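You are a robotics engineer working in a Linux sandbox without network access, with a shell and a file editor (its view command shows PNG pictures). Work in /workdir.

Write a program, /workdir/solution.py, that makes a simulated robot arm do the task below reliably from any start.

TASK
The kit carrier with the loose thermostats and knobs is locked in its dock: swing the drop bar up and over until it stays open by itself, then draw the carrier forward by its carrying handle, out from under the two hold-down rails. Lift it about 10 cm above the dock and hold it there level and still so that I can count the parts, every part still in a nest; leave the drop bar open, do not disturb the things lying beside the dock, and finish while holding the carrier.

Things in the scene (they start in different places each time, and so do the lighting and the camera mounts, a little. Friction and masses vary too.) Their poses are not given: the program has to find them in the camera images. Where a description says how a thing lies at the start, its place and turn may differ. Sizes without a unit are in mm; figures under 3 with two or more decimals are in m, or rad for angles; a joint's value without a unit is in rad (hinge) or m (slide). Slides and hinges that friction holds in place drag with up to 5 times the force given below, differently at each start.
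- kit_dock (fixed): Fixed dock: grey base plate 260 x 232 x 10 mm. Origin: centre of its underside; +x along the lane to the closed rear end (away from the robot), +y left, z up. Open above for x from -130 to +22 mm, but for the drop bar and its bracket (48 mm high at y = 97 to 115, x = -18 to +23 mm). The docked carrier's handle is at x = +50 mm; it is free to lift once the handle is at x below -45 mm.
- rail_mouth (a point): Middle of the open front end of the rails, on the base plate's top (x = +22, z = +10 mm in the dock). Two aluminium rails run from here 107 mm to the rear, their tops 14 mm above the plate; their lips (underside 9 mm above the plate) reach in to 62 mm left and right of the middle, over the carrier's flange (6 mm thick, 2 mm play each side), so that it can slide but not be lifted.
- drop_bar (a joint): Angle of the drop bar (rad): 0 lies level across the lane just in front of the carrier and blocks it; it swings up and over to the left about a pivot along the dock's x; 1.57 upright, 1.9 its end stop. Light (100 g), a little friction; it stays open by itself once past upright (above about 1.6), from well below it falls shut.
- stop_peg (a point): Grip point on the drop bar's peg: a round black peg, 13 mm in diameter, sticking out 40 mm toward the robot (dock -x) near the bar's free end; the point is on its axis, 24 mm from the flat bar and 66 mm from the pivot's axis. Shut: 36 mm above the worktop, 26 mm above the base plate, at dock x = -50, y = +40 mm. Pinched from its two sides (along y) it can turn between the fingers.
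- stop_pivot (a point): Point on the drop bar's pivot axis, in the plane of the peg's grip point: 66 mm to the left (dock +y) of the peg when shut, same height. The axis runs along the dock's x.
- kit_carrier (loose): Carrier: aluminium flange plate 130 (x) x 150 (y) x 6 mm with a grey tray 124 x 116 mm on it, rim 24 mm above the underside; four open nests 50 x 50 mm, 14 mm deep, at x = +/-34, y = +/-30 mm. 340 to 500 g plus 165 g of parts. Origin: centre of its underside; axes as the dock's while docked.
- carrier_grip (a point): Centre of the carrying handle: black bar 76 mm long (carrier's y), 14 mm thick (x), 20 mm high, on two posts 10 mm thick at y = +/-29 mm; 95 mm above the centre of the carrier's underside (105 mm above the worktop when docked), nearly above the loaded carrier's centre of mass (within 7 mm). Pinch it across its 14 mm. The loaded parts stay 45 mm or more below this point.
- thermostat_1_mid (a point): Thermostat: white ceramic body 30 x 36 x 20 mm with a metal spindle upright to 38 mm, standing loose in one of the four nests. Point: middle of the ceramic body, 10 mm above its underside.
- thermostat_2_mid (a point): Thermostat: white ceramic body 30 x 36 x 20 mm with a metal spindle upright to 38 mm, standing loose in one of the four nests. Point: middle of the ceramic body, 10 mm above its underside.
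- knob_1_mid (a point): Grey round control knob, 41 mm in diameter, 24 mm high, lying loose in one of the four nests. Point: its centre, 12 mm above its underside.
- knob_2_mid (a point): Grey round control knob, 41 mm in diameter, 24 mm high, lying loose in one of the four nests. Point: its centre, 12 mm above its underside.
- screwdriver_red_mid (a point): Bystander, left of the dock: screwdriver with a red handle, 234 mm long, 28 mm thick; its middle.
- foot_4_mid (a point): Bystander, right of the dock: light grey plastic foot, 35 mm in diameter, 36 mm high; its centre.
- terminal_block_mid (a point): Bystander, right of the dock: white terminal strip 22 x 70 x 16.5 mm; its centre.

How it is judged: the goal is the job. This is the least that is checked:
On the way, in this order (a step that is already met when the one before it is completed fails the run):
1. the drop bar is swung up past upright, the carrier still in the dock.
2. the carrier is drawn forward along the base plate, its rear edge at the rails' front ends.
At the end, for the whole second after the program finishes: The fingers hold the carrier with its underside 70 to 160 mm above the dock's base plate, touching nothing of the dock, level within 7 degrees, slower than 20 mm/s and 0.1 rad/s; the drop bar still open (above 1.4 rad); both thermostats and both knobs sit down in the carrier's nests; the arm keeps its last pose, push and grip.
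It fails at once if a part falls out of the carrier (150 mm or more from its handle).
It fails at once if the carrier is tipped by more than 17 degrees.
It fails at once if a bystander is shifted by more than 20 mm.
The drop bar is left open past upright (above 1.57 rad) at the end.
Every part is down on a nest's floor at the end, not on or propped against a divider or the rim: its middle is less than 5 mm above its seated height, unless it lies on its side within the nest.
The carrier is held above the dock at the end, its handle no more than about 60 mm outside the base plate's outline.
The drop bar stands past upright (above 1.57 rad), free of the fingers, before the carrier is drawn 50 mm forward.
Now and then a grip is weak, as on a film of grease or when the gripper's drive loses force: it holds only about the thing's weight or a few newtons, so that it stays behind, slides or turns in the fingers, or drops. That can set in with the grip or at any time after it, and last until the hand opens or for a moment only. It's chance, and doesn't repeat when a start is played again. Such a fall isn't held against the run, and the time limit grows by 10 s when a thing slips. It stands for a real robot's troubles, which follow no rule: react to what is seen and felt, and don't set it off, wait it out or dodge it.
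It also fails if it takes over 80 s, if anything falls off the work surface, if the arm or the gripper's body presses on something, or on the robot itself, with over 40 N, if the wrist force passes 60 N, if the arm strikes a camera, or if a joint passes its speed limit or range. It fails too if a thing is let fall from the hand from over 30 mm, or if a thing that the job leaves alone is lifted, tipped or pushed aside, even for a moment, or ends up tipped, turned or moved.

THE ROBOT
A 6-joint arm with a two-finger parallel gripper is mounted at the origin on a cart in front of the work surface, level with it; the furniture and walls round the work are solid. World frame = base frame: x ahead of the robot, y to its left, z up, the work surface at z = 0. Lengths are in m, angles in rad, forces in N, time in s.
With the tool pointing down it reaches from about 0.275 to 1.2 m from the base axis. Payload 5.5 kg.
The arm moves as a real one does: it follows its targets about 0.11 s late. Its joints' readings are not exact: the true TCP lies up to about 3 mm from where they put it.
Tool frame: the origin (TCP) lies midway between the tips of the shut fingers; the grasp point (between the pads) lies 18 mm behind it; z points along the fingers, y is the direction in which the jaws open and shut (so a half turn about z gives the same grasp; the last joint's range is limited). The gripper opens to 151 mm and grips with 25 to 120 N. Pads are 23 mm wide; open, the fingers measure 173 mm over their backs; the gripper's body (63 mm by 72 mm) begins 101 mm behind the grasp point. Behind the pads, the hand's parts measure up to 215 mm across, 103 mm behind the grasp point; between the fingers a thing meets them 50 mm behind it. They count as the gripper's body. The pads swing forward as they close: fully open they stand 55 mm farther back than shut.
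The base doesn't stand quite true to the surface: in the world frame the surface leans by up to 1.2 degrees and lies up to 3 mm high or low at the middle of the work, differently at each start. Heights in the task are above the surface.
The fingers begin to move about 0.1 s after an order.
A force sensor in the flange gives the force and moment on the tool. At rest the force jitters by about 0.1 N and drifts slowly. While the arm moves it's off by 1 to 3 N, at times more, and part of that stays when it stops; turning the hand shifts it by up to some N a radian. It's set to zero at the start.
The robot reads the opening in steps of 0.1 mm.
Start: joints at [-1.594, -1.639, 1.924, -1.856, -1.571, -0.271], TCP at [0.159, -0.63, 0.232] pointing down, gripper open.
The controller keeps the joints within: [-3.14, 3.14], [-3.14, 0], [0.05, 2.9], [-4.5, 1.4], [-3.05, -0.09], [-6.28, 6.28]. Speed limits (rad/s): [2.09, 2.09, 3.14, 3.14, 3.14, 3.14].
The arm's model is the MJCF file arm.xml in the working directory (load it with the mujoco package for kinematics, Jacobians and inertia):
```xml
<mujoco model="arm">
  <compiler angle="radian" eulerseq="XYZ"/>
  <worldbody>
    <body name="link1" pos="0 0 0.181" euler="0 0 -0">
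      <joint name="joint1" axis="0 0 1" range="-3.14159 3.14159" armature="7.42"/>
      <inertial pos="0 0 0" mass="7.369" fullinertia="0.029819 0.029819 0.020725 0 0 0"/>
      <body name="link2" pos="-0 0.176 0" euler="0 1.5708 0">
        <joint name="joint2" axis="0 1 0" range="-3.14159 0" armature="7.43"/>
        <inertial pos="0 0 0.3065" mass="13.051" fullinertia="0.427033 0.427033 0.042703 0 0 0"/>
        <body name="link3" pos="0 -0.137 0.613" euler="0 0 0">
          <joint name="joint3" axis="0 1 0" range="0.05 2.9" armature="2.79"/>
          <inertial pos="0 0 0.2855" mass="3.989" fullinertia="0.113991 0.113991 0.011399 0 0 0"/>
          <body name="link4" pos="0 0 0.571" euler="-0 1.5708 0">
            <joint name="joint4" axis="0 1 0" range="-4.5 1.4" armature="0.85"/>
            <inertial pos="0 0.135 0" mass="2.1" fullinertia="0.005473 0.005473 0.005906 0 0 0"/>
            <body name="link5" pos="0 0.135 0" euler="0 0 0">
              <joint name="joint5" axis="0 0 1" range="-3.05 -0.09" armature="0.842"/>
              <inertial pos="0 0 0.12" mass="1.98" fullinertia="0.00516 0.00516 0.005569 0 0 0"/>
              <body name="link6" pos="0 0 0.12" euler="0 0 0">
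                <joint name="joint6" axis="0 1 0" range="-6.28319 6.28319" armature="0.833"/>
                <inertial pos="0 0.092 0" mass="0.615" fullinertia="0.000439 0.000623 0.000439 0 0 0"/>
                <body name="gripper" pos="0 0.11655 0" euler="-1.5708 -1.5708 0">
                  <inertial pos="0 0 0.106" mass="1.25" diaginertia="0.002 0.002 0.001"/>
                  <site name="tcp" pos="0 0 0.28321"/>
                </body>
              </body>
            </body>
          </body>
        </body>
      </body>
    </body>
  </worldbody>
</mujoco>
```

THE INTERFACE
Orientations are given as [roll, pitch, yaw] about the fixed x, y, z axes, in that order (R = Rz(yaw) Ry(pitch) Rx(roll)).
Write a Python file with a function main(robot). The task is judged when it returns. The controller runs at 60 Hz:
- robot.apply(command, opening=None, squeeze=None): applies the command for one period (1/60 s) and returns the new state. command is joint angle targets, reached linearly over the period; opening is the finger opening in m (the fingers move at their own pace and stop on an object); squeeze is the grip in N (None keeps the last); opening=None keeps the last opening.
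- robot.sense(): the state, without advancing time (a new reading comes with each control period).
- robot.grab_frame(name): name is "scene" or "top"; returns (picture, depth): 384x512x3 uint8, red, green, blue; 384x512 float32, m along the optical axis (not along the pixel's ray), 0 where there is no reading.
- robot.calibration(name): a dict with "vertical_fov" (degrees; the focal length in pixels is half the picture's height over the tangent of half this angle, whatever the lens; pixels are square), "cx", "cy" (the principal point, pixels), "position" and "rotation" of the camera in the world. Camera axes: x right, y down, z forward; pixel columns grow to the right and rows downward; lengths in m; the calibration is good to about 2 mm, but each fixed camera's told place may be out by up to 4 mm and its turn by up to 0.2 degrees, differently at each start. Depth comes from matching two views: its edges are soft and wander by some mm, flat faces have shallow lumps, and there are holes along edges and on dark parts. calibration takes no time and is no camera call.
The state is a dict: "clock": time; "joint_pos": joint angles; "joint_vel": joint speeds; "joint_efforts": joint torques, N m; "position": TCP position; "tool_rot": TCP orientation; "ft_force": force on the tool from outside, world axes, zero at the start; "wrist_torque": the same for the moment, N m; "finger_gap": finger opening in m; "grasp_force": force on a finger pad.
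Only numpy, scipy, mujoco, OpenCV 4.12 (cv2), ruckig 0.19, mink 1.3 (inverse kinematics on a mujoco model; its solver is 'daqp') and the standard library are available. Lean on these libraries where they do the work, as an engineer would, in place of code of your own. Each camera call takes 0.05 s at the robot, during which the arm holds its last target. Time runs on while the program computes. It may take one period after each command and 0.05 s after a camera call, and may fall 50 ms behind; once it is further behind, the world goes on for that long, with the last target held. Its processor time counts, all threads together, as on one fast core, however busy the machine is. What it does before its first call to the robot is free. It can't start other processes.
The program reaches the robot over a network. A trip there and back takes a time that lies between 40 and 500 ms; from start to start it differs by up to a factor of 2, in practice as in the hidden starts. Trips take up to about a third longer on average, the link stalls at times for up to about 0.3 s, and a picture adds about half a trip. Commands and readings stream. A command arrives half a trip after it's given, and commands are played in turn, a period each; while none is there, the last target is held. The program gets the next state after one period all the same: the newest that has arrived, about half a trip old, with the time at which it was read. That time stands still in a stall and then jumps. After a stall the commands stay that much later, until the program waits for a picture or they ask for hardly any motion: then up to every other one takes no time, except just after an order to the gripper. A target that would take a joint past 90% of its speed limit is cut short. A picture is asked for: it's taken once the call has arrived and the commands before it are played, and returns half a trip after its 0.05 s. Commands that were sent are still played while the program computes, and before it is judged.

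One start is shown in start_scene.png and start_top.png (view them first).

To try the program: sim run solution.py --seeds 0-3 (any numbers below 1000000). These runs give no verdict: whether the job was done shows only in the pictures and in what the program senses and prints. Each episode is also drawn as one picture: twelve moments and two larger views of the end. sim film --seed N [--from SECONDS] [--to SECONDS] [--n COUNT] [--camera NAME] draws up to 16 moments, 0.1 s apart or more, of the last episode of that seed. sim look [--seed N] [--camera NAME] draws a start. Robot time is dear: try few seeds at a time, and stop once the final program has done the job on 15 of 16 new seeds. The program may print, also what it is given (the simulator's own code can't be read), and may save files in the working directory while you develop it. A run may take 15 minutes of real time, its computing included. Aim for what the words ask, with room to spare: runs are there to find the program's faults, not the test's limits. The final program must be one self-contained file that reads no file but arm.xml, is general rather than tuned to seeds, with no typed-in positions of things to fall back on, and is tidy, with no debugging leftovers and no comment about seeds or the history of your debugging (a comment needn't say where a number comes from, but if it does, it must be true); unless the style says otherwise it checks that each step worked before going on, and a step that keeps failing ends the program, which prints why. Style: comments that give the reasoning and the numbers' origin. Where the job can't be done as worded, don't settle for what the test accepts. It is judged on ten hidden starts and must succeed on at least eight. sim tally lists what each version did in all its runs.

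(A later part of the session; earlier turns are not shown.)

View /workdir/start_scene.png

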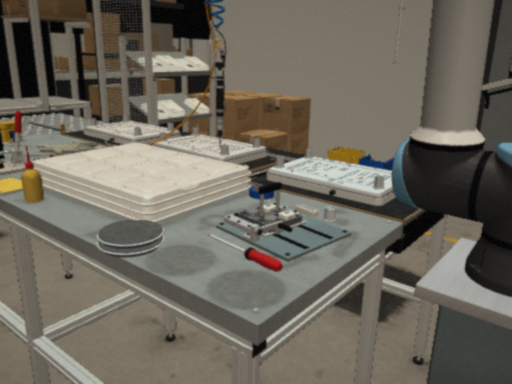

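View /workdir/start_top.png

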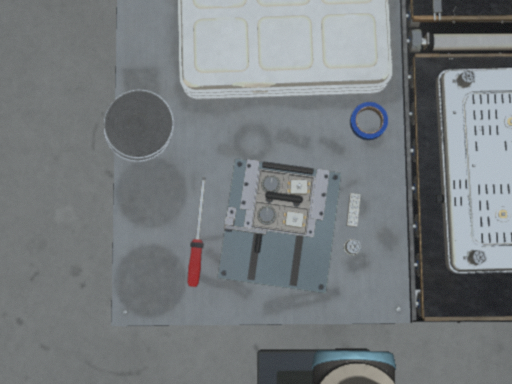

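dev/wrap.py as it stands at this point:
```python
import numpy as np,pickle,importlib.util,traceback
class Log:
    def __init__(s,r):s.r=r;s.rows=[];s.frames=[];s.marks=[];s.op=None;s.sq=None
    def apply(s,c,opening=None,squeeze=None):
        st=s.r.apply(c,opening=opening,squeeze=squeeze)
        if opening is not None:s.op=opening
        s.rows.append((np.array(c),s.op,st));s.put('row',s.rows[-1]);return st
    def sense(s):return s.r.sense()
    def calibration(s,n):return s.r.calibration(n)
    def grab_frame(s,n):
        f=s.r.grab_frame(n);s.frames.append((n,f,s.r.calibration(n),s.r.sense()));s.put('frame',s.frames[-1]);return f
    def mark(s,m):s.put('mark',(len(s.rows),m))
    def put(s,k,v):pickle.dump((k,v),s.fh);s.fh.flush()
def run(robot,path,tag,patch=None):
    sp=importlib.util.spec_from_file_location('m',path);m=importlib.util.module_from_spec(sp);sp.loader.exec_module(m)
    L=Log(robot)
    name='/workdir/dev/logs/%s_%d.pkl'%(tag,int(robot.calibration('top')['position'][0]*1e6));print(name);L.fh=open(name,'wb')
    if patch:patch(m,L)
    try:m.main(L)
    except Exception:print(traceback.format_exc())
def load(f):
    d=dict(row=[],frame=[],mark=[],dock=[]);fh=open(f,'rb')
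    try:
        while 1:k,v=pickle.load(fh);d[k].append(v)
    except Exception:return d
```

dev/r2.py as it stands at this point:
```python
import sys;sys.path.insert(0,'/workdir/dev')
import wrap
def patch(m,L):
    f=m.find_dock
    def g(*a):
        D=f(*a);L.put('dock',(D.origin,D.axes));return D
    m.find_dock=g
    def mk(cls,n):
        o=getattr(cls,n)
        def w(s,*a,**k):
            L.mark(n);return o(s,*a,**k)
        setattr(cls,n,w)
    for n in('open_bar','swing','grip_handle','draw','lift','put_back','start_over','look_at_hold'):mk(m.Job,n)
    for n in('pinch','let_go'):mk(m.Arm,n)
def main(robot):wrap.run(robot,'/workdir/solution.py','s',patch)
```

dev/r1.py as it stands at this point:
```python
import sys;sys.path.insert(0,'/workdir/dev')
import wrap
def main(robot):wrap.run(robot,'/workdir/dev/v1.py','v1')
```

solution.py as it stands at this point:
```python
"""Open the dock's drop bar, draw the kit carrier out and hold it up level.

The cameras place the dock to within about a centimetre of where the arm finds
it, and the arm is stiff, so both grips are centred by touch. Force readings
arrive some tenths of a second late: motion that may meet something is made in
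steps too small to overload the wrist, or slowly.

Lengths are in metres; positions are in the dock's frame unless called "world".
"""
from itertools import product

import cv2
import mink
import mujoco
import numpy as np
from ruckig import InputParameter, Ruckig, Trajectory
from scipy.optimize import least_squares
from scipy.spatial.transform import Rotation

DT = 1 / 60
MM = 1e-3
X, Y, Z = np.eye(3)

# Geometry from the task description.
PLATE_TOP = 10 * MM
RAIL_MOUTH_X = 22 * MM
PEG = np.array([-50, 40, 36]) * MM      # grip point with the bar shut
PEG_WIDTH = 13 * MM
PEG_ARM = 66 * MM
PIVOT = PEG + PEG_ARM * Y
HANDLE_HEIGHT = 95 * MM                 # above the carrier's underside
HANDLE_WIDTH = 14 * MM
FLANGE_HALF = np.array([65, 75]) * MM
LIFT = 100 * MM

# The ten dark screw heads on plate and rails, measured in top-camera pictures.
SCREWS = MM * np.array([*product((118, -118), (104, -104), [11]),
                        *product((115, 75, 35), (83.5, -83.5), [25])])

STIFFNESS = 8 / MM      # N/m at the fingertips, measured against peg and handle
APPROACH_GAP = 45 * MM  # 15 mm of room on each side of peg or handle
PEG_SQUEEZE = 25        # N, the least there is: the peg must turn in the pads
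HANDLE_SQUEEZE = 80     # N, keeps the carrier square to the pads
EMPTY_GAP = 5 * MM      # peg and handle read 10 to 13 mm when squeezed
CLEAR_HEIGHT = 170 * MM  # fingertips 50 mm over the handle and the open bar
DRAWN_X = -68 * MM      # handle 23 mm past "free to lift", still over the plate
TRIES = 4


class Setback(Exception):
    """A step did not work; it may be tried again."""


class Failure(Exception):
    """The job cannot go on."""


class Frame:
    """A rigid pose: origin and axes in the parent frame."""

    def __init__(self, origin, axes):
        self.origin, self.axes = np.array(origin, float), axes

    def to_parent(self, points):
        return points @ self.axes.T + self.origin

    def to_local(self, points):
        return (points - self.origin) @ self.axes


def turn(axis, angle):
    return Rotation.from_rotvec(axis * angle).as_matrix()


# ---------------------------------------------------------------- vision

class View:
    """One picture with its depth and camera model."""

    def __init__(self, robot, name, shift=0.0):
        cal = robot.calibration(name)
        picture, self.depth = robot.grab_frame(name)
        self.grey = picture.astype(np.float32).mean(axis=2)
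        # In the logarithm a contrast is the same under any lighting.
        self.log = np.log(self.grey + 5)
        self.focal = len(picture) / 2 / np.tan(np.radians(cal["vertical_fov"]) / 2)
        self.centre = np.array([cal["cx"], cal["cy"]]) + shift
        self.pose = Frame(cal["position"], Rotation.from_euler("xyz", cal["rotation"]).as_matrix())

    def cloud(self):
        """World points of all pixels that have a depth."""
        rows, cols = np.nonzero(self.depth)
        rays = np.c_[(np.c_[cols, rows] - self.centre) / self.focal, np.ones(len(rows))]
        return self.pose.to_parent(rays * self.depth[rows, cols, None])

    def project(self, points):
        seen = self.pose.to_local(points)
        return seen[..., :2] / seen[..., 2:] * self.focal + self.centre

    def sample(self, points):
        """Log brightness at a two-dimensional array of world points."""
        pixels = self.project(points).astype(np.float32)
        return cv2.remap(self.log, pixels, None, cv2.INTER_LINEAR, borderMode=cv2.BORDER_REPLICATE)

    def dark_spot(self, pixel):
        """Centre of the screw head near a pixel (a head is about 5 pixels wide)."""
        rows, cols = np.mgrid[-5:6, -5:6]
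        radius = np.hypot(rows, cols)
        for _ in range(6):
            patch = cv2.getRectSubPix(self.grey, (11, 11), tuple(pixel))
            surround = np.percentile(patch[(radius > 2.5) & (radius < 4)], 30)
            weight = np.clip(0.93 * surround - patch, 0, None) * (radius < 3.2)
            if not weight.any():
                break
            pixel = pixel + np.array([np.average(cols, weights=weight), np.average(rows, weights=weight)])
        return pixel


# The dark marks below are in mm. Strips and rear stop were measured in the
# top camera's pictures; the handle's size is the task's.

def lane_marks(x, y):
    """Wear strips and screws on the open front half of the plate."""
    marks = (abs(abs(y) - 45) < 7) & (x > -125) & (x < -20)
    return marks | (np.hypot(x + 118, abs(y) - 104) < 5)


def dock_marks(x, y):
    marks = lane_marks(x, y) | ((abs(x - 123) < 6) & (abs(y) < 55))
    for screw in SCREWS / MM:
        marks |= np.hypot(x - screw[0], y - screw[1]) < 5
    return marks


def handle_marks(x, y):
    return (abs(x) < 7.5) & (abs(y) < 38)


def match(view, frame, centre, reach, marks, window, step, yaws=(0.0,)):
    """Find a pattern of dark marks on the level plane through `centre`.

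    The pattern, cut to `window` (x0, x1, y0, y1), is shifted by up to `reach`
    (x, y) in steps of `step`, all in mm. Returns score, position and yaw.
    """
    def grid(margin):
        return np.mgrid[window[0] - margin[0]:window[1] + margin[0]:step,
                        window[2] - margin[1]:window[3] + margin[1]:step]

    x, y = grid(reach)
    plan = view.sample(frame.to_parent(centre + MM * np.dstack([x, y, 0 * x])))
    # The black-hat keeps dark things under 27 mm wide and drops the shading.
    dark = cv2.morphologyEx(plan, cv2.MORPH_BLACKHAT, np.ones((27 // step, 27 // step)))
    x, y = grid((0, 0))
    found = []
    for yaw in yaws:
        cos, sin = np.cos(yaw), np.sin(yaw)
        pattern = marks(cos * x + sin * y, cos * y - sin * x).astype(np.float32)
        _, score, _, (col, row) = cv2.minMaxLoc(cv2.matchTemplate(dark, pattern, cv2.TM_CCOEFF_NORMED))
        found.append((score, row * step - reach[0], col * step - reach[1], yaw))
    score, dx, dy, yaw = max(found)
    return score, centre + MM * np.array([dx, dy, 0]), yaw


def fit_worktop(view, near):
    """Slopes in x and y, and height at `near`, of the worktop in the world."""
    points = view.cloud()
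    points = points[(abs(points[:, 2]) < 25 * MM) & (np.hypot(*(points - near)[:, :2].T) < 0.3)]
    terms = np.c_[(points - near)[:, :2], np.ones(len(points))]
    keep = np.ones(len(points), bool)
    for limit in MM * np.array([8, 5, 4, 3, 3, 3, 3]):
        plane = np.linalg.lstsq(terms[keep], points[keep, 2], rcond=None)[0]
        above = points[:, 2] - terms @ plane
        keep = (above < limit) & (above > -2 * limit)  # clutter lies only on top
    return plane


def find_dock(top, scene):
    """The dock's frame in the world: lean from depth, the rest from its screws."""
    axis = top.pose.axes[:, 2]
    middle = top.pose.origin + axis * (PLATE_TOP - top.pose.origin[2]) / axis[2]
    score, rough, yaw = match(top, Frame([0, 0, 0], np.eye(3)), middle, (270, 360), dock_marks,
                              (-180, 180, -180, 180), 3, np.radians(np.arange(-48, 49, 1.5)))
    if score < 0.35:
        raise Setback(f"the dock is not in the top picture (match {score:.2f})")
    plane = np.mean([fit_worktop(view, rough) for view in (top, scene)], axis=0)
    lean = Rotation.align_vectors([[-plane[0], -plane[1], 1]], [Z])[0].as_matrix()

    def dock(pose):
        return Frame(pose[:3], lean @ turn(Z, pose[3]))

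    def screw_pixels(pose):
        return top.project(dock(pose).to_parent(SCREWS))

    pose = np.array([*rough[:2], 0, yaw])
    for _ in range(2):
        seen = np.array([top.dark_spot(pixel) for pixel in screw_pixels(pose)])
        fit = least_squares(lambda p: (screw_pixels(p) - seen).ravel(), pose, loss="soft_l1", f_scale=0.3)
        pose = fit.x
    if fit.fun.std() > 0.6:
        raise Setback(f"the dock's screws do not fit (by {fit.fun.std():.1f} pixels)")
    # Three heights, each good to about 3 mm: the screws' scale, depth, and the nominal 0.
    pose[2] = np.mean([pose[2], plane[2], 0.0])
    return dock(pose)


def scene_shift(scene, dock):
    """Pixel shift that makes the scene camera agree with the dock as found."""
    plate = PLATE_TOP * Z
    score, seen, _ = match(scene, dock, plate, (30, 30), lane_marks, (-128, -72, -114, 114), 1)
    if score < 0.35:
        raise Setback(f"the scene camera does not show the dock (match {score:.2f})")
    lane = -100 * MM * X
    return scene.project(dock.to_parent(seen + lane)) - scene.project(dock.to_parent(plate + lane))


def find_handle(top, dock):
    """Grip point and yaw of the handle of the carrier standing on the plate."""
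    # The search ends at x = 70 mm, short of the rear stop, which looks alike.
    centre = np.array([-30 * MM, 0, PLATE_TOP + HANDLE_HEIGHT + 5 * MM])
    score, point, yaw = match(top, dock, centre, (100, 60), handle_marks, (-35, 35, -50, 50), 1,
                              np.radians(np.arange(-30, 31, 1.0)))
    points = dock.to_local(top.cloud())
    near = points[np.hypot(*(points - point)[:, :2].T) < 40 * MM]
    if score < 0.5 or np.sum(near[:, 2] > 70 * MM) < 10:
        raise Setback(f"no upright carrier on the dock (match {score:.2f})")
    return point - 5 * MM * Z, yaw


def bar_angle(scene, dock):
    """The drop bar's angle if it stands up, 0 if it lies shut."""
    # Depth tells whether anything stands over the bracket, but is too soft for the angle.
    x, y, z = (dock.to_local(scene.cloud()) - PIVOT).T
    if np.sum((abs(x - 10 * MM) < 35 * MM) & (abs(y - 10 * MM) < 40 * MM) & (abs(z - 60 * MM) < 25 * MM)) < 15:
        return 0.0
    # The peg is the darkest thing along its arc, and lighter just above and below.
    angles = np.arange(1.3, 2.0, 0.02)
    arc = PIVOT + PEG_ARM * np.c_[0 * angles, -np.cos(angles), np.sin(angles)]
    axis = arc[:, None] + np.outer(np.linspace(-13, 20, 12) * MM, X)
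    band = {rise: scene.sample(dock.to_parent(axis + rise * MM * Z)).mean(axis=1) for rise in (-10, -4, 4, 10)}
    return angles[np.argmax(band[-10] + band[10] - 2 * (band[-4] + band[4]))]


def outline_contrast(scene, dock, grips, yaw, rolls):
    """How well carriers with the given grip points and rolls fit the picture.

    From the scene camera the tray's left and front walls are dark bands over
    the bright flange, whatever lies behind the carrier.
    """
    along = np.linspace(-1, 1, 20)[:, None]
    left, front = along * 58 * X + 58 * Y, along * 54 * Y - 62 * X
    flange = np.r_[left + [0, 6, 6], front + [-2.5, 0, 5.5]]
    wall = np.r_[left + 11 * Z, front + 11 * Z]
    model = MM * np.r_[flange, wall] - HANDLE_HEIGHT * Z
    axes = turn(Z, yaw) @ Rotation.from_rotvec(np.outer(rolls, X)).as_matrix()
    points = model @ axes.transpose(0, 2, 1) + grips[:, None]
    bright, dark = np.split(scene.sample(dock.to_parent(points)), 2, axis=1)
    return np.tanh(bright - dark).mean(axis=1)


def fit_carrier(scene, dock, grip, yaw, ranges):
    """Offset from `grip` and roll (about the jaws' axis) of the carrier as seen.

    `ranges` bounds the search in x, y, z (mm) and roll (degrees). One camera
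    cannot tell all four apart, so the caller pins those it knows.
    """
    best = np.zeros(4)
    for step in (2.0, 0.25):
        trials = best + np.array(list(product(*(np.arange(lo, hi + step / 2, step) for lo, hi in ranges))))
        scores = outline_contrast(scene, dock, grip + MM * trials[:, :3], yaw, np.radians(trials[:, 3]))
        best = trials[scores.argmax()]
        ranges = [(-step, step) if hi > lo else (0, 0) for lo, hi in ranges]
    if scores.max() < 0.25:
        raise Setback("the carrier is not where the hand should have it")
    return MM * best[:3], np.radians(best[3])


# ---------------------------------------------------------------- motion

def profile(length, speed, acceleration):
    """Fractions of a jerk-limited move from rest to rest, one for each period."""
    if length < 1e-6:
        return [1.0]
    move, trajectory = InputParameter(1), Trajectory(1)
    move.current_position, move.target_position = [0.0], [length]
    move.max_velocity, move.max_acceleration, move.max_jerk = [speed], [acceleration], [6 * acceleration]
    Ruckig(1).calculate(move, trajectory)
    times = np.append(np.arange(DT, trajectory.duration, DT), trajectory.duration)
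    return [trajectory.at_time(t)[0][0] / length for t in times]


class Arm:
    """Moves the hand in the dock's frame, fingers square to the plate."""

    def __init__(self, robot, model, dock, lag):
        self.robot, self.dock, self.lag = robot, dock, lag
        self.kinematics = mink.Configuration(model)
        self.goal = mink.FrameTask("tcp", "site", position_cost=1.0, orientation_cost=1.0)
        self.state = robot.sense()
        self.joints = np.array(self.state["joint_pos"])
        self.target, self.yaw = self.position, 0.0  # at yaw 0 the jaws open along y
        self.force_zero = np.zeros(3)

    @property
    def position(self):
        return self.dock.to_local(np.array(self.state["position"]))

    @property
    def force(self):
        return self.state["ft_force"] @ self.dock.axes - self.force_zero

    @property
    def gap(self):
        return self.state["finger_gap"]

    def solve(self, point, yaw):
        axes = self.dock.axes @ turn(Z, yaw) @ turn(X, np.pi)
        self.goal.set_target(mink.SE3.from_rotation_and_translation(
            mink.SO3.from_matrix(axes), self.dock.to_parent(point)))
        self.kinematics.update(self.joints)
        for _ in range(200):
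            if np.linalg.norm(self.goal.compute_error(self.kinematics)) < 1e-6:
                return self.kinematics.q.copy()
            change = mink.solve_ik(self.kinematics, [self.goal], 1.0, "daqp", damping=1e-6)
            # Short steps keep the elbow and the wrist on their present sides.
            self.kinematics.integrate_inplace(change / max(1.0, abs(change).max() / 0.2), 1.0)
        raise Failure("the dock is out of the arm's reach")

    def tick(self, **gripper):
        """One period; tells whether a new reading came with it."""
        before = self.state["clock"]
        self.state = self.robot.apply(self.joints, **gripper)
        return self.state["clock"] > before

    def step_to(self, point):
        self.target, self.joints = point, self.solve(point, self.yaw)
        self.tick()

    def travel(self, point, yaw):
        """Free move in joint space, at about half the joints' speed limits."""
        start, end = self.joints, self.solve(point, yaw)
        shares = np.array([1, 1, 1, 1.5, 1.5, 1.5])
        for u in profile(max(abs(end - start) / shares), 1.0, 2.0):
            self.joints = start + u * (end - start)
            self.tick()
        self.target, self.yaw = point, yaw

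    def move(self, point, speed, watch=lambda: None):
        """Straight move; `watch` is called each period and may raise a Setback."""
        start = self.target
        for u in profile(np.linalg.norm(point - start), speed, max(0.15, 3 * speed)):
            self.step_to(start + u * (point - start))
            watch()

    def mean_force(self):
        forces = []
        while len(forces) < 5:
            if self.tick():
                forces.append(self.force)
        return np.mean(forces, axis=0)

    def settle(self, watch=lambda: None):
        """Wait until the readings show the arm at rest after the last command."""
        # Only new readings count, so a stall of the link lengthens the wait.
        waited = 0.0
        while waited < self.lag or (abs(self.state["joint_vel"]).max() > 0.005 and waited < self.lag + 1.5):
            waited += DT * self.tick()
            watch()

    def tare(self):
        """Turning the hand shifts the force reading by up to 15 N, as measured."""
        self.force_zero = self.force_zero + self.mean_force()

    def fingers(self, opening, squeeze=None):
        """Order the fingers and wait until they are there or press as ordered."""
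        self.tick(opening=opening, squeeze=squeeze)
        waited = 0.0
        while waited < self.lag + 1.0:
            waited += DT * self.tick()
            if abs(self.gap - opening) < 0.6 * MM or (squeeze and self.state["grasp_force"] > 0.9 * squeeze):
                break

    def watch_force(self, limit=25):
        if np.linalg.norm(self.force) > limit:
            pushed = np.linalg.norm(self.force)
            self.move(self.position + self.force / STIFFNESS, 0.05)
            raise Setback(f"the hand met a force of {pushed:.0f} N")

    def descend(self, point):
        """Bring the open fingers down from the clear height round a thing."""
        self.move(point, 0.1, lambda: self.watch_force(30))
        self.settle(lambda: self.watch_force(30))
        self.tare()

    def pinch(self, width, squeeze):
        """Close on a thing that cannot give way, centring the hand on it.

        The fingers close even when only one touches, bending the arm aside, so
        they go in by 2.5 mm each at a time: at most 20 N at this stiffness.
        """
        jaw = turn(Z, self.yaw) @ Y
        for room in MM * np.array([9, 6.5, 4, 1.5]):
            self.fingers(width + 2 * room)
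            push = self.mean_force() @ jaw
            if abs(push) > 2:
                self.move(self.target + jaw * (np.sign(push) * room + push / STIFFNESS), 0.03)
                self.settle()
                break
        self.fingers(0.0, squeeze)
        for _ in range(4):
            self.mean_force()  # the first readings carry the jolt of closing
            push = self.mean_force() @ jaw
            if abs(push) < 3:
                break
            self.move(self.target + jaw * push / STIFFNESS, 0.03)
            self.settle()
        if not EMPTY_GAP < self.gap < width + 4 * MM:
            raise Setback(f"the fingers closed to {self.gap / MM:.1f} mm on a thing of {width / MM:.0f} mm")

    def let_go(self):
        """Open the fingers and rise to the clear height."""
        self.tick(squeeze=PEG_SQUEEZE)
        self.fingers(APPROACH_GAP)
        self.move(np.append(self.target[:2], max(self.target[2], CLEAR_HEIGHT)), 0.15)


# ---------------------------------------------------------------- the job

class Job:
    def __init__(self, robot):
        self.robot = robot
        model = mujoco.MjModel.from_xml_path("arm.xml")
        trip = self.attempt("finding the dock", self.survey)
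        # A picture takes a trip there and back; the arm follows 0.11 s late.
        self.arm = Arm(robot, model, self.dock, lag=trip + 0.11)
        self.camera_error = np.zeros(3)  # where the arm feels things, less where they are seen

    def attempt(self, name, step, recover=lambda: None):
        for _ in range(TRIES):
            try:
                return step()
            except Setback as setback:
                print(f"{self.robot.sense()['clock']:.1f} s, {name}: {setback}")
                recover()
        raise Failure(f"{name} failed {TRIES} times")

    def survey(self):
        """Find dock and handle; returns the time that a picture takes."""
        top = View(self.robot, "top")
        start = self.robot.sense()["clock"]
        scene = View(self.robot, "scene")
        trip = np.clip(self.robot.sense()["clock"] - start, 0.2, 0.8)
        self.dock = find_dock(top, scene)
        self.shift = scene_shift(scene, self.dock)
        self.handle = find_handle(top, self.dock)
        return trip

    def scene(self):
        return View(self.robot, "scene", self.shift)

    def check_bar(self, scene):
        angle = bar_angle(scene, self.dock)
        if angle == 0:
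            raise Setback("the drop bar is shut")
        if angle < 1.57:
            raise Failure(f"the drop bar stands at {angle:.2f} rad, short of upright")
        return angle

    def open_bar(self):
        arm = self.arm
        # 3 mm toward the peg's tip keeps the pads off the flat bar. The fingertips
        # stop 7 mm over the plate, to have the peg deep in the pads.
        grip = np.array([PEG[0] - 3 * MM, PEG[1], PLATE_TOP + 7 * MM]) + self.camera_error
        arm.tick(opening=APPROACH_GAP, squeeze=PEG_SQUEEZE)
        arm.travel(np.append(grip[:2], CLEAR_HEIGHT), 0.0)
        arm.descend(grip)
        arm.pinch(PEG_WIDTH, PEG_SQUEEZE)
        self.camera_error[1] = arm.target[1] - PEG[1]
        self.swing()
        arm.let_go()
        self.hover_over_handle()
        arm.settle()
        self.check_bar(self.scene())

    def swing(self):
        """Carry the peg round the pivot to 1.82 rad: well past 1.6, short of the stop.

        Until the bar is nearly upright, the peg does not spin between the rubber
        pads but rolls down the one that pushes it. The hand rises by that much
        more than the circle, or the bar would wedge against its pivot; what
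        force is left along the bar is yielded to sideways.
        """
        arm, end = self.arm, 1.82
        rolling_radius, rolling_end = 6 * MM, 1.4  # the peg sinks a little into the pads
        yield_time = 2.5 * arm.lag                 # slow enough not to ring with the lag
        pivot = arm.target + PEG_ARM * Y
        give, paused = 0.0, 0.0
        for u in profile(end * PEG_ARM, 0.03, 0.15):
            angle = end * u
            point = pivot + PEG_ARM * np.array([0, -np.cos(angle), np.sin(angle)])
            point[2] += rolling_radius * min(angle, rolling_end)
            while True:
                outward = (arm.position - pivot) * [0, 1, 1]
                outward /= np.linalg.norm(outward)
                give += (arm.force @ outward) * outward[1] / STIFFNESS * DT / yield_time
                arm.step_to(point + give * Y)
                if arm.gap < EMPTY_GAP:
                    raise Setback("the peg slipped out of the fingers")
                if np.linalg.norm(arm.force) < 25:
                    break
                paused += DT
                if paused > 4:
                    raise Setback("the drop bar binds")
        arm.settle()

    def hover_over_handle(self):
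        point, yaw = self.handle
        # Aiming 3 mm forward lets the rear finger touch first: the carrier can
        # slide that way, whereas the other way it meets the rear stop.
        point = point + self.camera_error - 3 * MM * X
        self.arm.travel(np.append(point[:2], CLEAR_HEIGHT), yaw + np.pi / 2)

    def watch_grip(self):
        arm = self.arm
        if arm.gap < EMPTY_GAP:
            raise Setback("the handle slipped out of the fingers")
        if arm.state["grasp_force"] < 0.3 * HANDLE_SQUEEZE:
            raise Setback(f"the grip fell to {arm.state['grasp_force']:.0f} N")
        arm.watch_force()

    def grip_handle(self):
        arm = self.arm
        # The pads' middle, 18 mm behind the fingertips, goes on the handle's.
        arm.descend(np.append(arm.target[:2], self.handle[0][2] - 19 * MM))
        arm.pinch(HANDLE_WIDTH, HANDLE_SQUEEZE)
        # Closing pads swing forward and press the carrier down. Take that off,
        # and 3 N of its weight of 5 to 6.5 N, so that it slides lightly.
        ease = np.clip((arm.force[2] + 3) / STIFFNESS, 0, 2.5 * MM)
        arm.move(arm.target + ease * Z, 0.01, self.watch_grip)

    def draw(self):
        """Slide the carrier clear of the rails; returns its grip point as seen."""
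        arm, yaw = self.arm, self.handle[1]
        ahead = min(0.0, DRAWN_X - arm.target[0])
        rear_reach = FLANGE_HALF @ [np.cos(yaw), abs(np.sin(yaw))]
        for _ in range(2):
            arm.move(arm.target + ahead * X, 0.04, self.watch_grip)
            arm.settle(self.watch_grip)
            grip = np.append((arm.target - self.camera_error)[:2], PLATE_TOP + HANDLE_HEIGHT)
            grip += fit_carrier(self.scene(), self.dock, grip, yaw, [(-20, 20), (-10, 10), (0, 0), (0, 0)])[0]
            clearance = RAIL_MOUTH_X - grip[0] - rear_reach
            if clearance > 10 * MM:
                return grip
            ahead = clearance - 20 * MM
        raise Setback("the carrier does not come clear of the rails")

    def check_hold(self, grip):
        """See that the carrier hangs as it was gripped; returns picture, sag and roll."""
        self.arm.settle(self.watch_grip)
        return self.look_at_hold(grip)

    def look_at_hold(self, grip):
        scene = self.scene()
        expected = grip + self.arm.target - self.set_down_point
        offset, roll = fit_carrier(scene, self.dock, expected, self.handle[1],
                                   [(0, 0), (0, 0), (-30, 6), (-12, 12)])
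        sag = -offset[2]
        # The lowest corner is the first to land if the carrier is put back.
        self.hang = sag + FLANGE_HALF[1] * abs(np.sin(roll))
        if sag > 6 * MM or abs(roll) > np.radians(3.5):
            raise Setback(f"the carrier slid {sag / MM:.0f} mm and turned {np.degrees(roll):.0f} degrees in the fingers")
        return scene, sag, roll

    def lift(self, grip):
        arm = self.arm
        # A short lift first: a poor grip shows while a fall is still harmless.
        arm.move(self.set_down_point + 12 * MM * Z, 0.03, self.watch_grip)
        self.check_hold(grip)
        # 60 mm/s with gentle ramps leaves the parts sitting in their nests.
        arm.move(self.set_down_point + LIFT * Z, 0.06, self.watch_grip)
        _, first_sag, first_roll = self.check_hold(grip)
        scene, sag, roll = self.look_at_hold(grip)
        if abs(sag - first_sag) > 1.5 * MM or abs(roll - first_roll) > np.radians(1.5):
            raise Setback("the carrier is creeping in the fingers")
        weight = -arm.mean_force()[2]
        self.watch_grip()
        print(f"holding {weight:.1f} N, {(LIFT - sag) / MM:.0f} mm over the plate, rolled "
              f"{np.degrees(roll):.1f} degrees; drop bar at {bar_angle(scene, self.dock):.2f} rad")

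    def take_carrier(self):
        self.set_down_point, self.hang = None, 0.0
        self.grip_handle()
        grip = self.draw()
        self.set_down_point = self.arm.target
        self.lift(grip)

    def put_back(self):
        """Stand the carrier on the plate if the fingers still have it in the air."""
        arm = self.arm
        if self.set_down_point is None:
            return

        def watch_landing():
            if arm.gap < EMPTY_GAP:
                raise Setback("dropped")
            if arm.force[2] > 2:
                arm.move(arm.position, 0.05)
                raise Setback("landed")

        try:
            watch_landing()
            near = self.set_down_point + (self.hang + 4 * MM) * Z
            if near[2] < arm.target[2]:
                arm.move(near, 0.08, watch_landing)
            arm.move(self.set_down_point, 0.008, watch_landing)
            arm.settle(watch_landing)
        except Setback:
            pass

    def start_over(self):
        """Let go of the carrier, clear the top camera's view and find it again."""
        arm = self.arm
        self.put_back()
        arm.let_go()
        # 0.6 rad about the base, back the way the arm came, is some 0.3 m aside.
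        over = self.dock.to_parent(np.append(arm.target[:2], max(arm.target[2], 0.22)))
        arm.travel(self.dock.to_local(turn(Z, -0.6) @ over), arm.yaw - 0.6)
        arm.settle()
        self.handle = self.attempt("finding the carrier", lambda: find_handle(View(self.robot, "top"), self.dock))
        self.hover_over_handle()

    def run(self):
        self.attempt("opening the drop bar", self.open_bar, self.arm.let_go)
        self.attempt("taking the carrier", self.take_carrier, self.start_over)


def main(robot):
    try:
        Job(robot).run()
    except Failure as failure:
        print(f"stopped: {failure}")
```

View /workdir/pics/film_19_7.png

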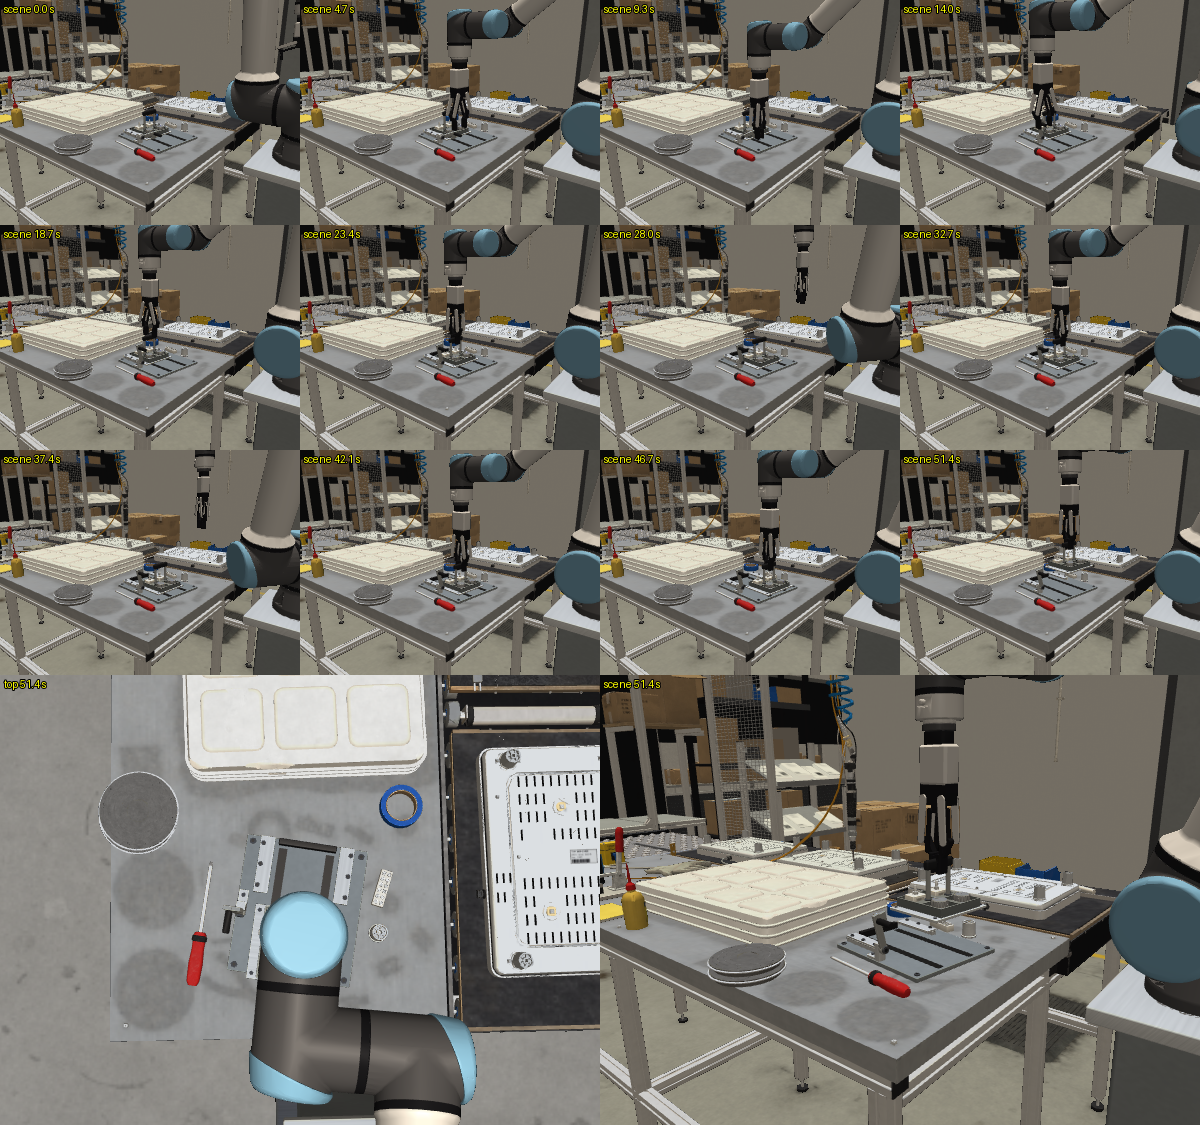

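```bash
cd /workdir; python - <<'E'
s=open('solution.py').read()
def rep(a,b):
    global s
    assert s.count(a)==1,(s.count(a),a);s=s.replace(a,b)
def between(a,b,new):
    global s
    i=s.index(a);j=s.index(b,i);s=s[:i]+new+s[j:]
rep("from itertools import product\n","from collections import deque\nfrom itertools import product\n")
rep("HANDLE_SQUEEZE = 80     # N, keeps the carrier square to the pads","HANDLE_SQUEEZE = 60     # N, some ten times the carrier's weight")
rep("TRIES = 4","TRIES = 5")
rep("        self.force_zero = np.zeros(3)\n","        self.recent_forces = deque([self.state[\"ft_force\"]], maxlen=5)\n        self.force_zero = np.zeros(3)\n")
rep('''        return self.state["ft_force"] @ self.dock.axes - self.force_zero
''','''        """Median of five readings: fingers that snap shut jolt the sensor for one or two."""
        return np.median(self.recent_forces, axis=0) @ self.dock.axes - self.force_zero
''')
rep('''        return self.state["clock"] > before
''','''        fresh = self.state["clock"] > before
        if fresh:
            self.recent_forces.append(self.state["ft_force"])
        return fresh
''')
between("    def mean_force","    def settle",'''    def fresh_force(self):
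        """The force from readings that are all yet to come."""
        count = 0
        while count < self.recent_forces.maxlen:
            count += self.tick()
        return self.force

''')
rep("self.force_zero + self.mean_force()","self.force_zero + self.force")
rep("            self.mean_force()  # the first readings carry the jolt of closing\n","")
s=s.replace("mean_force","fresh_force")
between("    def watch_force","    def pinch",'''    def watch_force(self):
        push = np.linalg.norm(self.force)
        if push > 25:
            self.move(self.position, 0.05)  # take back the commands still on their way
            raise Setback(f"the hand met a force of {push:.0f} N")

    def descend(self, height):
        """Bring the open fingers, at rest over a thing, down round it."""
        self.tare()
        self.move(np.append(self.target[:2], height), 0.1, self.watch_force)
        self.settle(self.watch_force)
        self.tare()

''')
rep('''        self.fingers(0.0, squeeze)
''','''        self.fingers(0.0, squeeze)
        self.fresh_force()  # passes over the jolt of closing
''')
between("class Job:","def main",'''class Job:
    def __init__(self, robot, model):
        self.robot = robot
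        self.dock, self.shift, self.handle, trip = self.attempt("finding the dock", self.survey)
        # A picture takes a trip there and back; the arm follows 0.11 s late.
        self.arm = Arm(robot, model, self.dock, lag=trip + 0.11)
        self.side_error = 0.0  # y at which the arm feels things, less y at which they are seen
        self.lift_start = None  # hand's target and grip point as seen, when the lift began

    def run(self):
        self.attempt("opening the drop bar", self.open_bar, self.arm.let_go)
        self.attempt("taking the carrier", self.take_carrier, self.start_over)

    def attempt(self, name, step, recover=lambda: None):
        for _ in range(TRIES):
            try:
                return step()
            except Setback as setback:
                print(f"{self.robot.sense()['clock']:.1f} s, {name}: {setback}")
            recover()
        raise Failure(f"{name} failed {TRIES} times")

    def survey(self):
        """Dock, scene camera's shift, handle, and the time that a picture takes."""
        top = View(self.robot, "top")
        start = self.robot.sense()["clock"]
        scene = View(self.robot, "scene")
        trip = np.clip(self.robot.sense()["clock"] - start, 0.2, 0.8)
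        dock = find_dock(top, scene)
        return dock, scene_shift(scene, dock), find_handle(top, dock), trip

    def scene(self):
        return View(self.robot, "scene", self.shift)

    def hover(self, point, yaw):
        self.arm.travel(np.array([point[0], point[1] + self.side_error, CLEAR_HEIGHT]), yaw)
        self.arm.settle()

    def hover_over_handle(self):
        point, yaw = self.handle
        # Aiming 3 mm forward lets the rear finger touch first: the carrier can
        # slide that way, whereas the other way it meets the rear stop.
        self.hover(point - 3 * MM * X, yaw + np.pi / 2)

    # The drop bar

    def open_bar(self):
        arm = self.arm
        arm.tick(opening=APPROACH_GAP, squeeze=PEG_SQUEEZE)
        self.hover(PEG - 3 * MM * X, 0.0)  # toward the peg's tip, to keep off the flat bar
        arm.descend(PLATE_TOP + 7 * MM)    # low, as the peg will roll 8 mm down the pads
        arm.pinch(PEG_WIDTH, PEG_SQUEEZE)
        self.side_error = arm.target[1] - PEG[1]
        self.swing()
        arm.let_go()
        self.hover_over_handle()
        angle = bar_angle(self.scene(), self.dock)
        if angle == 0:
            raise Setback("the drop bar is shut")
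        if angle < UPRIGHT:
            raise Failure(f"the drop bar stands at {angle:.2f} rad, short of upright")

    def swing(self):
        """Carry the peg round the pivot to 1.82 rad: well past 1.6, short of the stop.

        Until the bar is nearly upright, the peg does not spin between the rubber
        pads but rolls down the one that pushes it. The hand rises by that much
        more than the circle, or the bar would wedge against its pivot; what
        force is left along the bar is yielded to sideways.
        """
        arm, end = self.arm, 1.82
        rolling_radius, rolling_end = 6 * MM, 1.4  # the peg sinks a little into the pads
        yield_time = 2.5 * arm.lag                 # slow enough not to ring with the lag
        pivot = arm.target + PEG_ARM * Y
        give, paused = 0.0, 0.0
        for u in profile(end * PEG_ARM, 0.03, 0.15):
            angle = end * u
            point = pivot + PEG_ARM * np.array([0, -np.cos(angle), np.sin(angle)])
            point[2] += rolling_radius * min(angle, rolling_end)
            while True:
                outward = (arm.position - pivot) * [0, 1, 1]
                outward /= np.linalg.norm(outward)
                give += (arm.force @ outward) * outward[1] / STIFFNESS * DT / yield_time
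                arm.step_to(point + give * Y)
                if arm.gap < EMPTY_GAP:
                    raise Setback("the peg slipped out of the fingers")
                # A free swing takes about 10 N. Far above that, only yield.
                if np.linalg.norm(arm.force) < 25:
                    break
                paused += DT
                if paused > 4:
                    raise Setback("the drop bar binds")
        arm.settle()

    # The carrier

    def take_carrier(self):
        self.lift_start = None
        self.grip_handle()
        grip = self.draw()
        self.lift_start = self.arm.target, grip
        self.lift()

    def watch_grip(self):
        arm = self.arm
        if arm.gap < EMPTY_GAP:
            raise Setback("the handle slipped out of the fingers")
        if arm.state["grasp_force"] < 0.6 * HANDLE_SQUEEZE:
            raise Setback(f"the grip fell to {arm.state['grasp_force']:.0f} N")
        arm.watch_force()

    def grip_handle(self):
        arm = self.arm
        # The pads' middle, 18 mm behind the fingertips, goes on the handle's.
        arm.descend(PLATE_TOP + HANDLE_HEIGHT - 18 * MM)
        arm.pinch(HANDLE_WIDTH, HANDLE_SQUEEZE)
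        # Closing pads swing forward and press the carrier down. Take that off,
        # and 3 N of its weight of 5 to 6.5 N, so that it slides lightly.
        ease = np.clip((arm.force[2] + 3) / STIFFNESS, 0, 2 * MM)
        arm.move(arm.target + ease * Z, 0.01, self.watch_grip)

    def draw(self):
        """Slide the carrier clear of the rails; returns its grip point as seen."""
        arm, yaw = self.arm, self.handle[1]
        pull = max(0.0, arm.target[0] - DRAWN_X)
        rear_reach = FLANGE_HALF @ [np.cos(yaw), abs(np.sin(yaw))]
        for _ in range(2):
            arm.move(arm.target - pull * X, 0.04, self.watch_grip)
            arm.settle(self.watch_grip)
            grip = np.array([arm.target[0], arm.target[1] - self.side_error, PLATE_TOP + HANDLE_HEIGHT])
            grip += fit_carrier(self.scene(), self.dock, grip, yaw, [(-20, 20), (-10, 10), (0, 0), (0, 0)])[0]
            clearance = RAIL_MOUTH_X - grip[0] - rear_reach
            if clearance > 10 * MM:
                return grip
            pull = 20 * MM - clearance
        raise Setback("the carrier does not come clear of the rails")

    def hang(self, scene):
        """How far the carrier has slid down and rolled in the fingers since the lift began."""
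        hand, grip = self.lift_start
        offset, roll = fit_carrier(scene, self.dock, grip + self.arm.target - hand, self.handle[1],
                                   [(0, 0), (0, 0), (-30, 6), (-12, 12)])
        return -offset[2], roll

    def check_hang(self, scene):
        """A greasy grip keeps its force and its gap: only the camera shows it."""
        sag, roll = self.hang(scene)
        if sag > 6 * MM or abs(roll) > np.radians(3.5):
            raise Setback(f"the carrier slid {sag / MM:.0f} mm and rolled {np.degrees(roll):.0f} degrees")
        return sag, roll

    def lift(self):
        arm, start = self.arm, self.arm.target
        # A short lift first: a poor grip shows while a fall is still harmless.
        # Both are gentle, to leave the parts sitting in their nests.
        for height, speed in ((12 * MM, 0.03), (LIFT, 0.07)):
            arm.move(start + height * Z, speed, self.watch_grip)
            arm.settle(self.watch_grip)
            first_sag, first_roll = self.check_hang(self.scene())
        scene = self.scene()
        sag, roll = self.check_hang(scene)
        if abs(sag - first_sag) > 1.5 * MM or abs(roll - first_roll) > np.radians(1.5):
            raise Setback("the carrier is creeping in the fingers")
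        weight = -arm.fresh_force()[2]
        self.watch_grip()
        angle = bar_angle(scene, self.dock)
        if angle < UPRIGHT:
            raise Failure("the carrier is up, but the drop bar is no longer open")
        print(f"holding the carrier ({weight:.1f} N) {(LIFT - sag) / MM:.0f} mm over the plate, "
              f"rolled {np.degrees(roll):.1f} degrees; drop bar at {angle:.2f} rad")

    # Recovery

    def put_back(self):
        """Stand the carrier on the plate; ends with a Setback once it is down or gone."""
        arm, (start, _) = self.arm, self.lift_start

        def watch_landing():
            if arm.gap < EMPTY_GAP:
                raise Setback("the carrier has dropped")
            if arm.force[2] > 3:
                arm.move(arm.position, 0.05)
                raise Setback("the carrier has landed")

        def lower(height, speed):
            watch_landing()
            if start[2] + height < arm.target[2]:
                arm.move(start + height * Z, speed, watch_landing)

        # It cannot have slid more than 28 mm and still be held, so this much is safe.
        lower(32 * MM, 0.15)
        # The lowest corner lands first. Unseen, it could be anywhere: creep all the way.
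        with suppress(Setback):
            sag, roll = self.hang(self.scene())
            lower(sag + FLANGE_HALF[1] * abs(np.sin(roll)) + 4 * MM, 0.04)
        lower(0.0, 0.007)  # about 25 N build up before a landing is felt
        arm.settle(watch_landing)

    def start_over(self):
        """Let go of the carrier, clear the top camera's view and find it again."""
        arm = self.arm
        if self.lift_start is not None:
            with suppress(Setback):
                self.put_back()
        arm.let_go()
        # 0.6 rad about the base, back the way the arm came, is some 0.3 m aside.
        over = self.dock.to_parent(np.append(arm.target[:2], 0.22))
        arm.travel(self.dock.to_local(turn(Z, -0.6) @ over), arm.yaw - 0.6)
        self.handle = self.attempt("finding the carrier", lambda: find_handle(View(self.robot, "top"), self.dock))
        self.hover_over_handle()


''')
rep("from itertools","from contextlib import suppress\nfrom itertools")
rep("        Job(robot).run()","        Job(robot, mujoco.MjModel.from_xml_path(\"arm.xml\")).run()")
rep("PIVOT = PEG + PEG_ARM * Y\n","PIVOT = PEG + PEG_ARM * Y\nUPRIGHT = 1.57                          # rad\n")
rep('''        with suppress(Setback):
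            sag, roll = self.hang(self.scene())
            lower(sag + FLANGE_HALF[1] * abs(np.sin(roll)) + 4 * MM, 0.04)
''','''        reach = np.inf
        with suppress(Setback):
            sag, roll = self.hang(self.scene())
            reach = max(sag, 0) + FLANGE_HALF[1] * abs(np.sin(roll))
        lower(reach + 4 * MM, 0.04)
''')
open('solution.py','w').write(s)
E
sed -i "s/,'look_at_hold'//" dev/r2.py
cat > dev/off2.py <<'E'
import sys;sys.path[:0]=['dev','.'];import wrap,pickle,glob,numpy as np,solution as S,cv2
from solution import *
np.set_printoptions(precision=1,suppress=True,linewidth=220)
class R:
    def __init__(s,f,c):s.f,s.c=f,c
    def calibration(s,n):return s.c
    def grab_frame(s,n):return s.f
for f in sorted(glob.glob('dev/logs/s_*')):
    d=wrap.load(f);V=[(n,S.View(R(fr,c),n)) for n,fr,c,st in d['frame']];dock=S.Frame(*d['dock'][0]);sh=S.scene_shift(V[1][1],dock);print(f)
    for n,v in V:
        if n=='top':
            p,yaw=S.find_handle(v,dock);P=dock.to_local(v.cloud());L=(P-p*[1,1,0])@turn(Z,yaw)
            ref=np.median(P[(abs(P[:,0])<.3)&(abs(P[:,1])<.3)&(abs(P[:,2])<.02),2])
            print('  top',p*1e3,np.degrees(yaw),np.array([np.median(L[np.hypot(L[:,0]-a,L[:,1]-b)<.012,2])-ref for a in(.034,-.034) for b in (.03,-.03)])*1e3,np.sum((np.hypot(*L[:,:2].T)<.04)&(L[:,2]>.07)))
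    for n,scene in (V[1],V[2],V[-1]):
        scene.centre=scene.centre+sh
        x, y, z = (dock.to_local(scene.cloud()) - PIVOT).T
        c=np.sum((abs(x - 10 * MM) < 35 * MM) & (abs(y - 10 * MM) < 40 * MM) & (abs(z - 60 * MM) < 25 * MM))
        angles = np.arange(1.3, 2.0, 0.05)
        arc = PIVOT + PEG_ARM * np.c_[0 * angles, -np.cos(angles), np.sin(angles)]
        axis = arc[:, None] + np.outer(np.linspace(-13, 20, 12) * MM, X)
        band = {rise: scene.sample(dock.to_parent(axis + rise * MM * Z)).mean(axis=1) for rise in (-10, -4, 4, 10)}
        b=band[-10] + band[10] - 2 * (band[-4] + band[4]);print('  ',c,b-b.max())
E
python dev/off2.py
```

```text
dev/logs/s_406761.pkl
  top [ 48.   0. 105.] 0.0 [43.3 39.1 41.6 41.4] 191
   0 [-1.2 -1.2 -1.1 -1.  -0.9 -0.8 -0.6 -0.4 -0.3 -0.1  0.  -0.  -0.2 -0.3]
   148 [-5.6 -5.7 -5.7 -5.6 -5.3 -4.8 -4.1 -3.2 -2.2 -0.8  0.  -0.7 -1.9 -3. ]
   86 [-5.8 -5.9 -6.1 -6.1 -6.  -5.5 -4.6 -3.4 -2.1 -0.8  0.  -0.6 -1.7 -2.2]
dev/logs/s_409552.pkl
  top [ 48.   1. 105.] 0.0 [38.8 41.1 40.6 40.1] 228
   0 [ 0.  -0.2 -0.4 -0.6 -0.8 -1.  -1.1 -1.1 -0.9 -0.6 -0.4 -0.5 -0.8 -0.9]
   120 [-4.2 -4.6 -4.9 -5.2 -5.3 -5.3 -4.8 -3.8 -2.5 -1.   0.  -0.3 -1.3 -2.3]
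   89 [-5.1 -5.4 -5.8 -6.1 -6.3 -6.1 -5.6 -4.8 -3.8 -2.4 -0.8  0.  -0.3 -1.2]
dev/logs/s_414314.pkl
  top [ 49.   1. 105.] 0.0 [41.3 42.  38.  41.6] 302
   0 [-0.5 -0.4 -0.3 -0.2 -0.1 -0.1 -0.1 -0.1 -0.1 -0.1 -0.1 -0.2 -0.2  0. ]
   129 [-5.6 -5.5 -5.5 -5.5 -5.5 -5.6 -5.3 -4.3 -3.1 -1.7  0.  -0.3 -2.1 -3.5]
   129 [-4.  -4.4 -4.7 -4.8 -4.9 -4.7 -4.3 -3.6 -3.  -2.  -0.3  0.  -1.4 -3. ]
dev/logs/s_423008.pkl
  top [ 48.   1. 105.] 0.0 [41.5 44.6 44.  36.8] 224
  top [-15.   1. 105.] 0.0 [41.5 38.5 40.9 40. ] 204
  top [-21.   1. 105.] 0.0 [42.4 37.4 43.  39.1] 186
   0 [-1.1 -1.1 -1.1 -1.1 -1.  -0.9 -0.6 -0.3 -0.1  0.  -0.2 -0.5 -0.6 -0.8]
   123 [-4.6 -4.6 -4.7 -4.7 -4.5 -4.1 -3.3 -2.4 -1.5 -0.5  0.  -0.7 -1.8 -2.6]
   134 [-4.9 -4.9 -5.  -5.  -4.7 -3.9 -3.  -2.3 -1.8 -1.1 -0.2  0.  -0.6 -1.2]
dev/logs/s_438017.pkl
  top [ 50.  -1. 105.] 0.0 [41.  36.  44.4 40.2] 255
  top [ 39.  -1. 105.] 2.0 [41.6 37.8 41.  38.8] 203
   0 [ 0.  -0.  -0.1 -0.2 -0.3 -0.3 -0.2 -0.2 -0.4 -0.6 -0.7 -1.  -1.3 -1. ]
   173 [-2.8 -2.9 -3.1 -3.2 -3.3 -3.  -2.5 -1.9 -1.3 -0.4  0.  -0.7 -1.7 -2.3]
   163 [-4.6 -4.7 -4.7 -4.6 -4.2 -3.6 -3.  -2.5 -1.8 -0.6  0.  -1.  -2.2 -2.8]
dev/logs/s_452610.pkl
  top [ 49.   0. 105.] 0.0 [45.1 39.4 40.5 39.1] 136
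   0 [-0.4 -0.3 -0.2 -0.2 -0.1 -0.   0.  -0.1 -0.2 -0.3 -0.4 -0.4 -0.4 -0.3]
   109 [-3.6 -3.6 -3.6 -3.6 -3.6 -3.3 -2.8 -2.2 -1.6 -0.8  0.  -0.2 -1.1 -1.7]
   108 [-2.8 -3.1 -3.6 -3.9 -3.9 -3.5 -2.8 -2.1 -1.6 -1.  -0.2  0.  -0.5 -1.1]
```

```bash
cd /workdir; python - <<'E'
s=open('solution.py').read()
def rep(a,b):
    global s
    assert s.count(a)==1,(s.count(a),a);s=s.replace(a,b)
i=s.index("def find_handle");j=s.index("def bar_angle")
s=s[:i]+'''def find_handle(top, dock):
    """Grip point and yaw of the handle, if the carrier stands on the plate with its parts."""
    # The search ends at x = 70 mm, short of the rear stop, which looks alike. The
    # handle's outline is formed by its top and its far side, about 5 mm over its middle.
    centre = np.array([-30 * MM, 0, PLATE_TOP + HANDLE_HEIGHT + 5 * MM])
    score, point, yaw = match(top, dock, centre, (100, 60), handle_marks, (-35, 35, -50, 50), 1,
                              np.radians(np.arange(-30, 31, 1.0)))
    x, y, z = Frame(point * [1, 1, 0], turn(Z, yaw)).to_local(dock.to_local(top.cloud())).T
    z -= np.median(z[(np.hypot(x, y) < 0.3) & (abs(z) < 20 * MM)])  # the worktop's depth error
    if score < 0.5 or np.sum((np.hypot(x, y) < 40 * MM) & (z > 70 * MM)) < 10:
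        raise Setback(f"no upright carrier on the dock (match {score:.2f})")
    # A nest's floor is 20 mm over the worktop, a part's top 40 mm or more.
    for nest_x, nest_y in NESTS:
        heights = z[np.hypot(x - nest_x, y - nest_y) < 12 * MM]
        if len(heights) and np.median(heights) < 29 * MM:
            raise Setback("a nest is empty")
    return point - 5 * MM * Z, yaw


'''+s[j:]
rep("LIFT = 100 * MM\n","NESTS = MM * np.array([*product((34, -34), (30, -30))])\nLIFT = 100 * MM\n")
rep("The\n    # handle's outline is formed by its top and its far side, about 5 mm over its middle.","Seen\n    # aslant, the handle's outline spans its top and one side: about 5 mm over its middle.")
open('solution.py','w').write(s)
E
cat > dev/r3.py <<'E'
import sys;sys.path.insert(0,'/workdir/dev')
import wrap,r2,numpy as np
def patch(m,L):
    r2.patch(m,L);st=dict(n=0,peg=0,drop=0,weak=0,phase=None);ap=L.apply;mk=L.mark
    def mark(n):
        st['phase']=n;st['z0']=L.sense()['position'][2];mk(n)
        if n=='lift':st['n']+=1
        if n=='let_go' and st['weak']==1:st['weak']=2
    def apply(c,opening=None,squeeze=None):
        dz=L.sense()['position'][2]-st.get('z0',0)
        if st['phase']=='swing':
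            if st['peg']==0 and dz>.008:opening=.025;st['peg']=1
            elif 0<st['peg']<25:st['peg']+=1
            elif st['peg']==25:opening=0.;st['peg']=99
        if st['phase']=='lift' and st['n']==1:
            if st['drop']==0 and dz>.003 and L.frames[-1][3]['position'][2]>st['z0']+.008:st['drop']=1
            elif 0<st['drop']<30:
                st['drop']+=1
                if st['drop']==8:opening=.02
            elif st['drop']==30:opening=0.;st['drop']=99
        if st['phase']=='lift' and st['n']==2 and dz>.09 and not st['weak']:st['weak']=1
        s=ap(c,opening,squeeze)
        if st['weak']==1:s=dict(s,grasp_force=10.)
        return s
    L.apply=apply;L.mark=mark
def main(robot):wrap.run(robot,'/workdir/solution.py','inj',patch)
E
sim run dev/r3.py --seeds 8
```

```text
seed 8: ran (58.31 s, 0.32 s of it while the program computed)
  peaks (forces smoothed over 0.04 s; joint_speed as a share of its limit): {'wrist_N': 58.48, 'joint_speed': 0.48}
  printed:
    /workdir/dev/logs/inj_419124.pkl
    15.8 s, opening the drop bar: the drop bar binds
    25.3 s, opening the drop bar: the fingers closed to 0.0 mm on a thing of 13 mm
    35.0 s, opening the drop bar: the fingers closed to 0.0 mm on a thing of 13 mm
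    44.7 s, opening the drop bar: the fingers closed to 0.0 mm on a thing of 13 mm
    54.6 s, opening the drop bar: the fingers closed to 0.2 mm on a thing of 13 mm
    stopped: opening the drop bar failed 5 times
seed 8 drawn, picture: /workdir/pics/film_20_8.png
1 run
```

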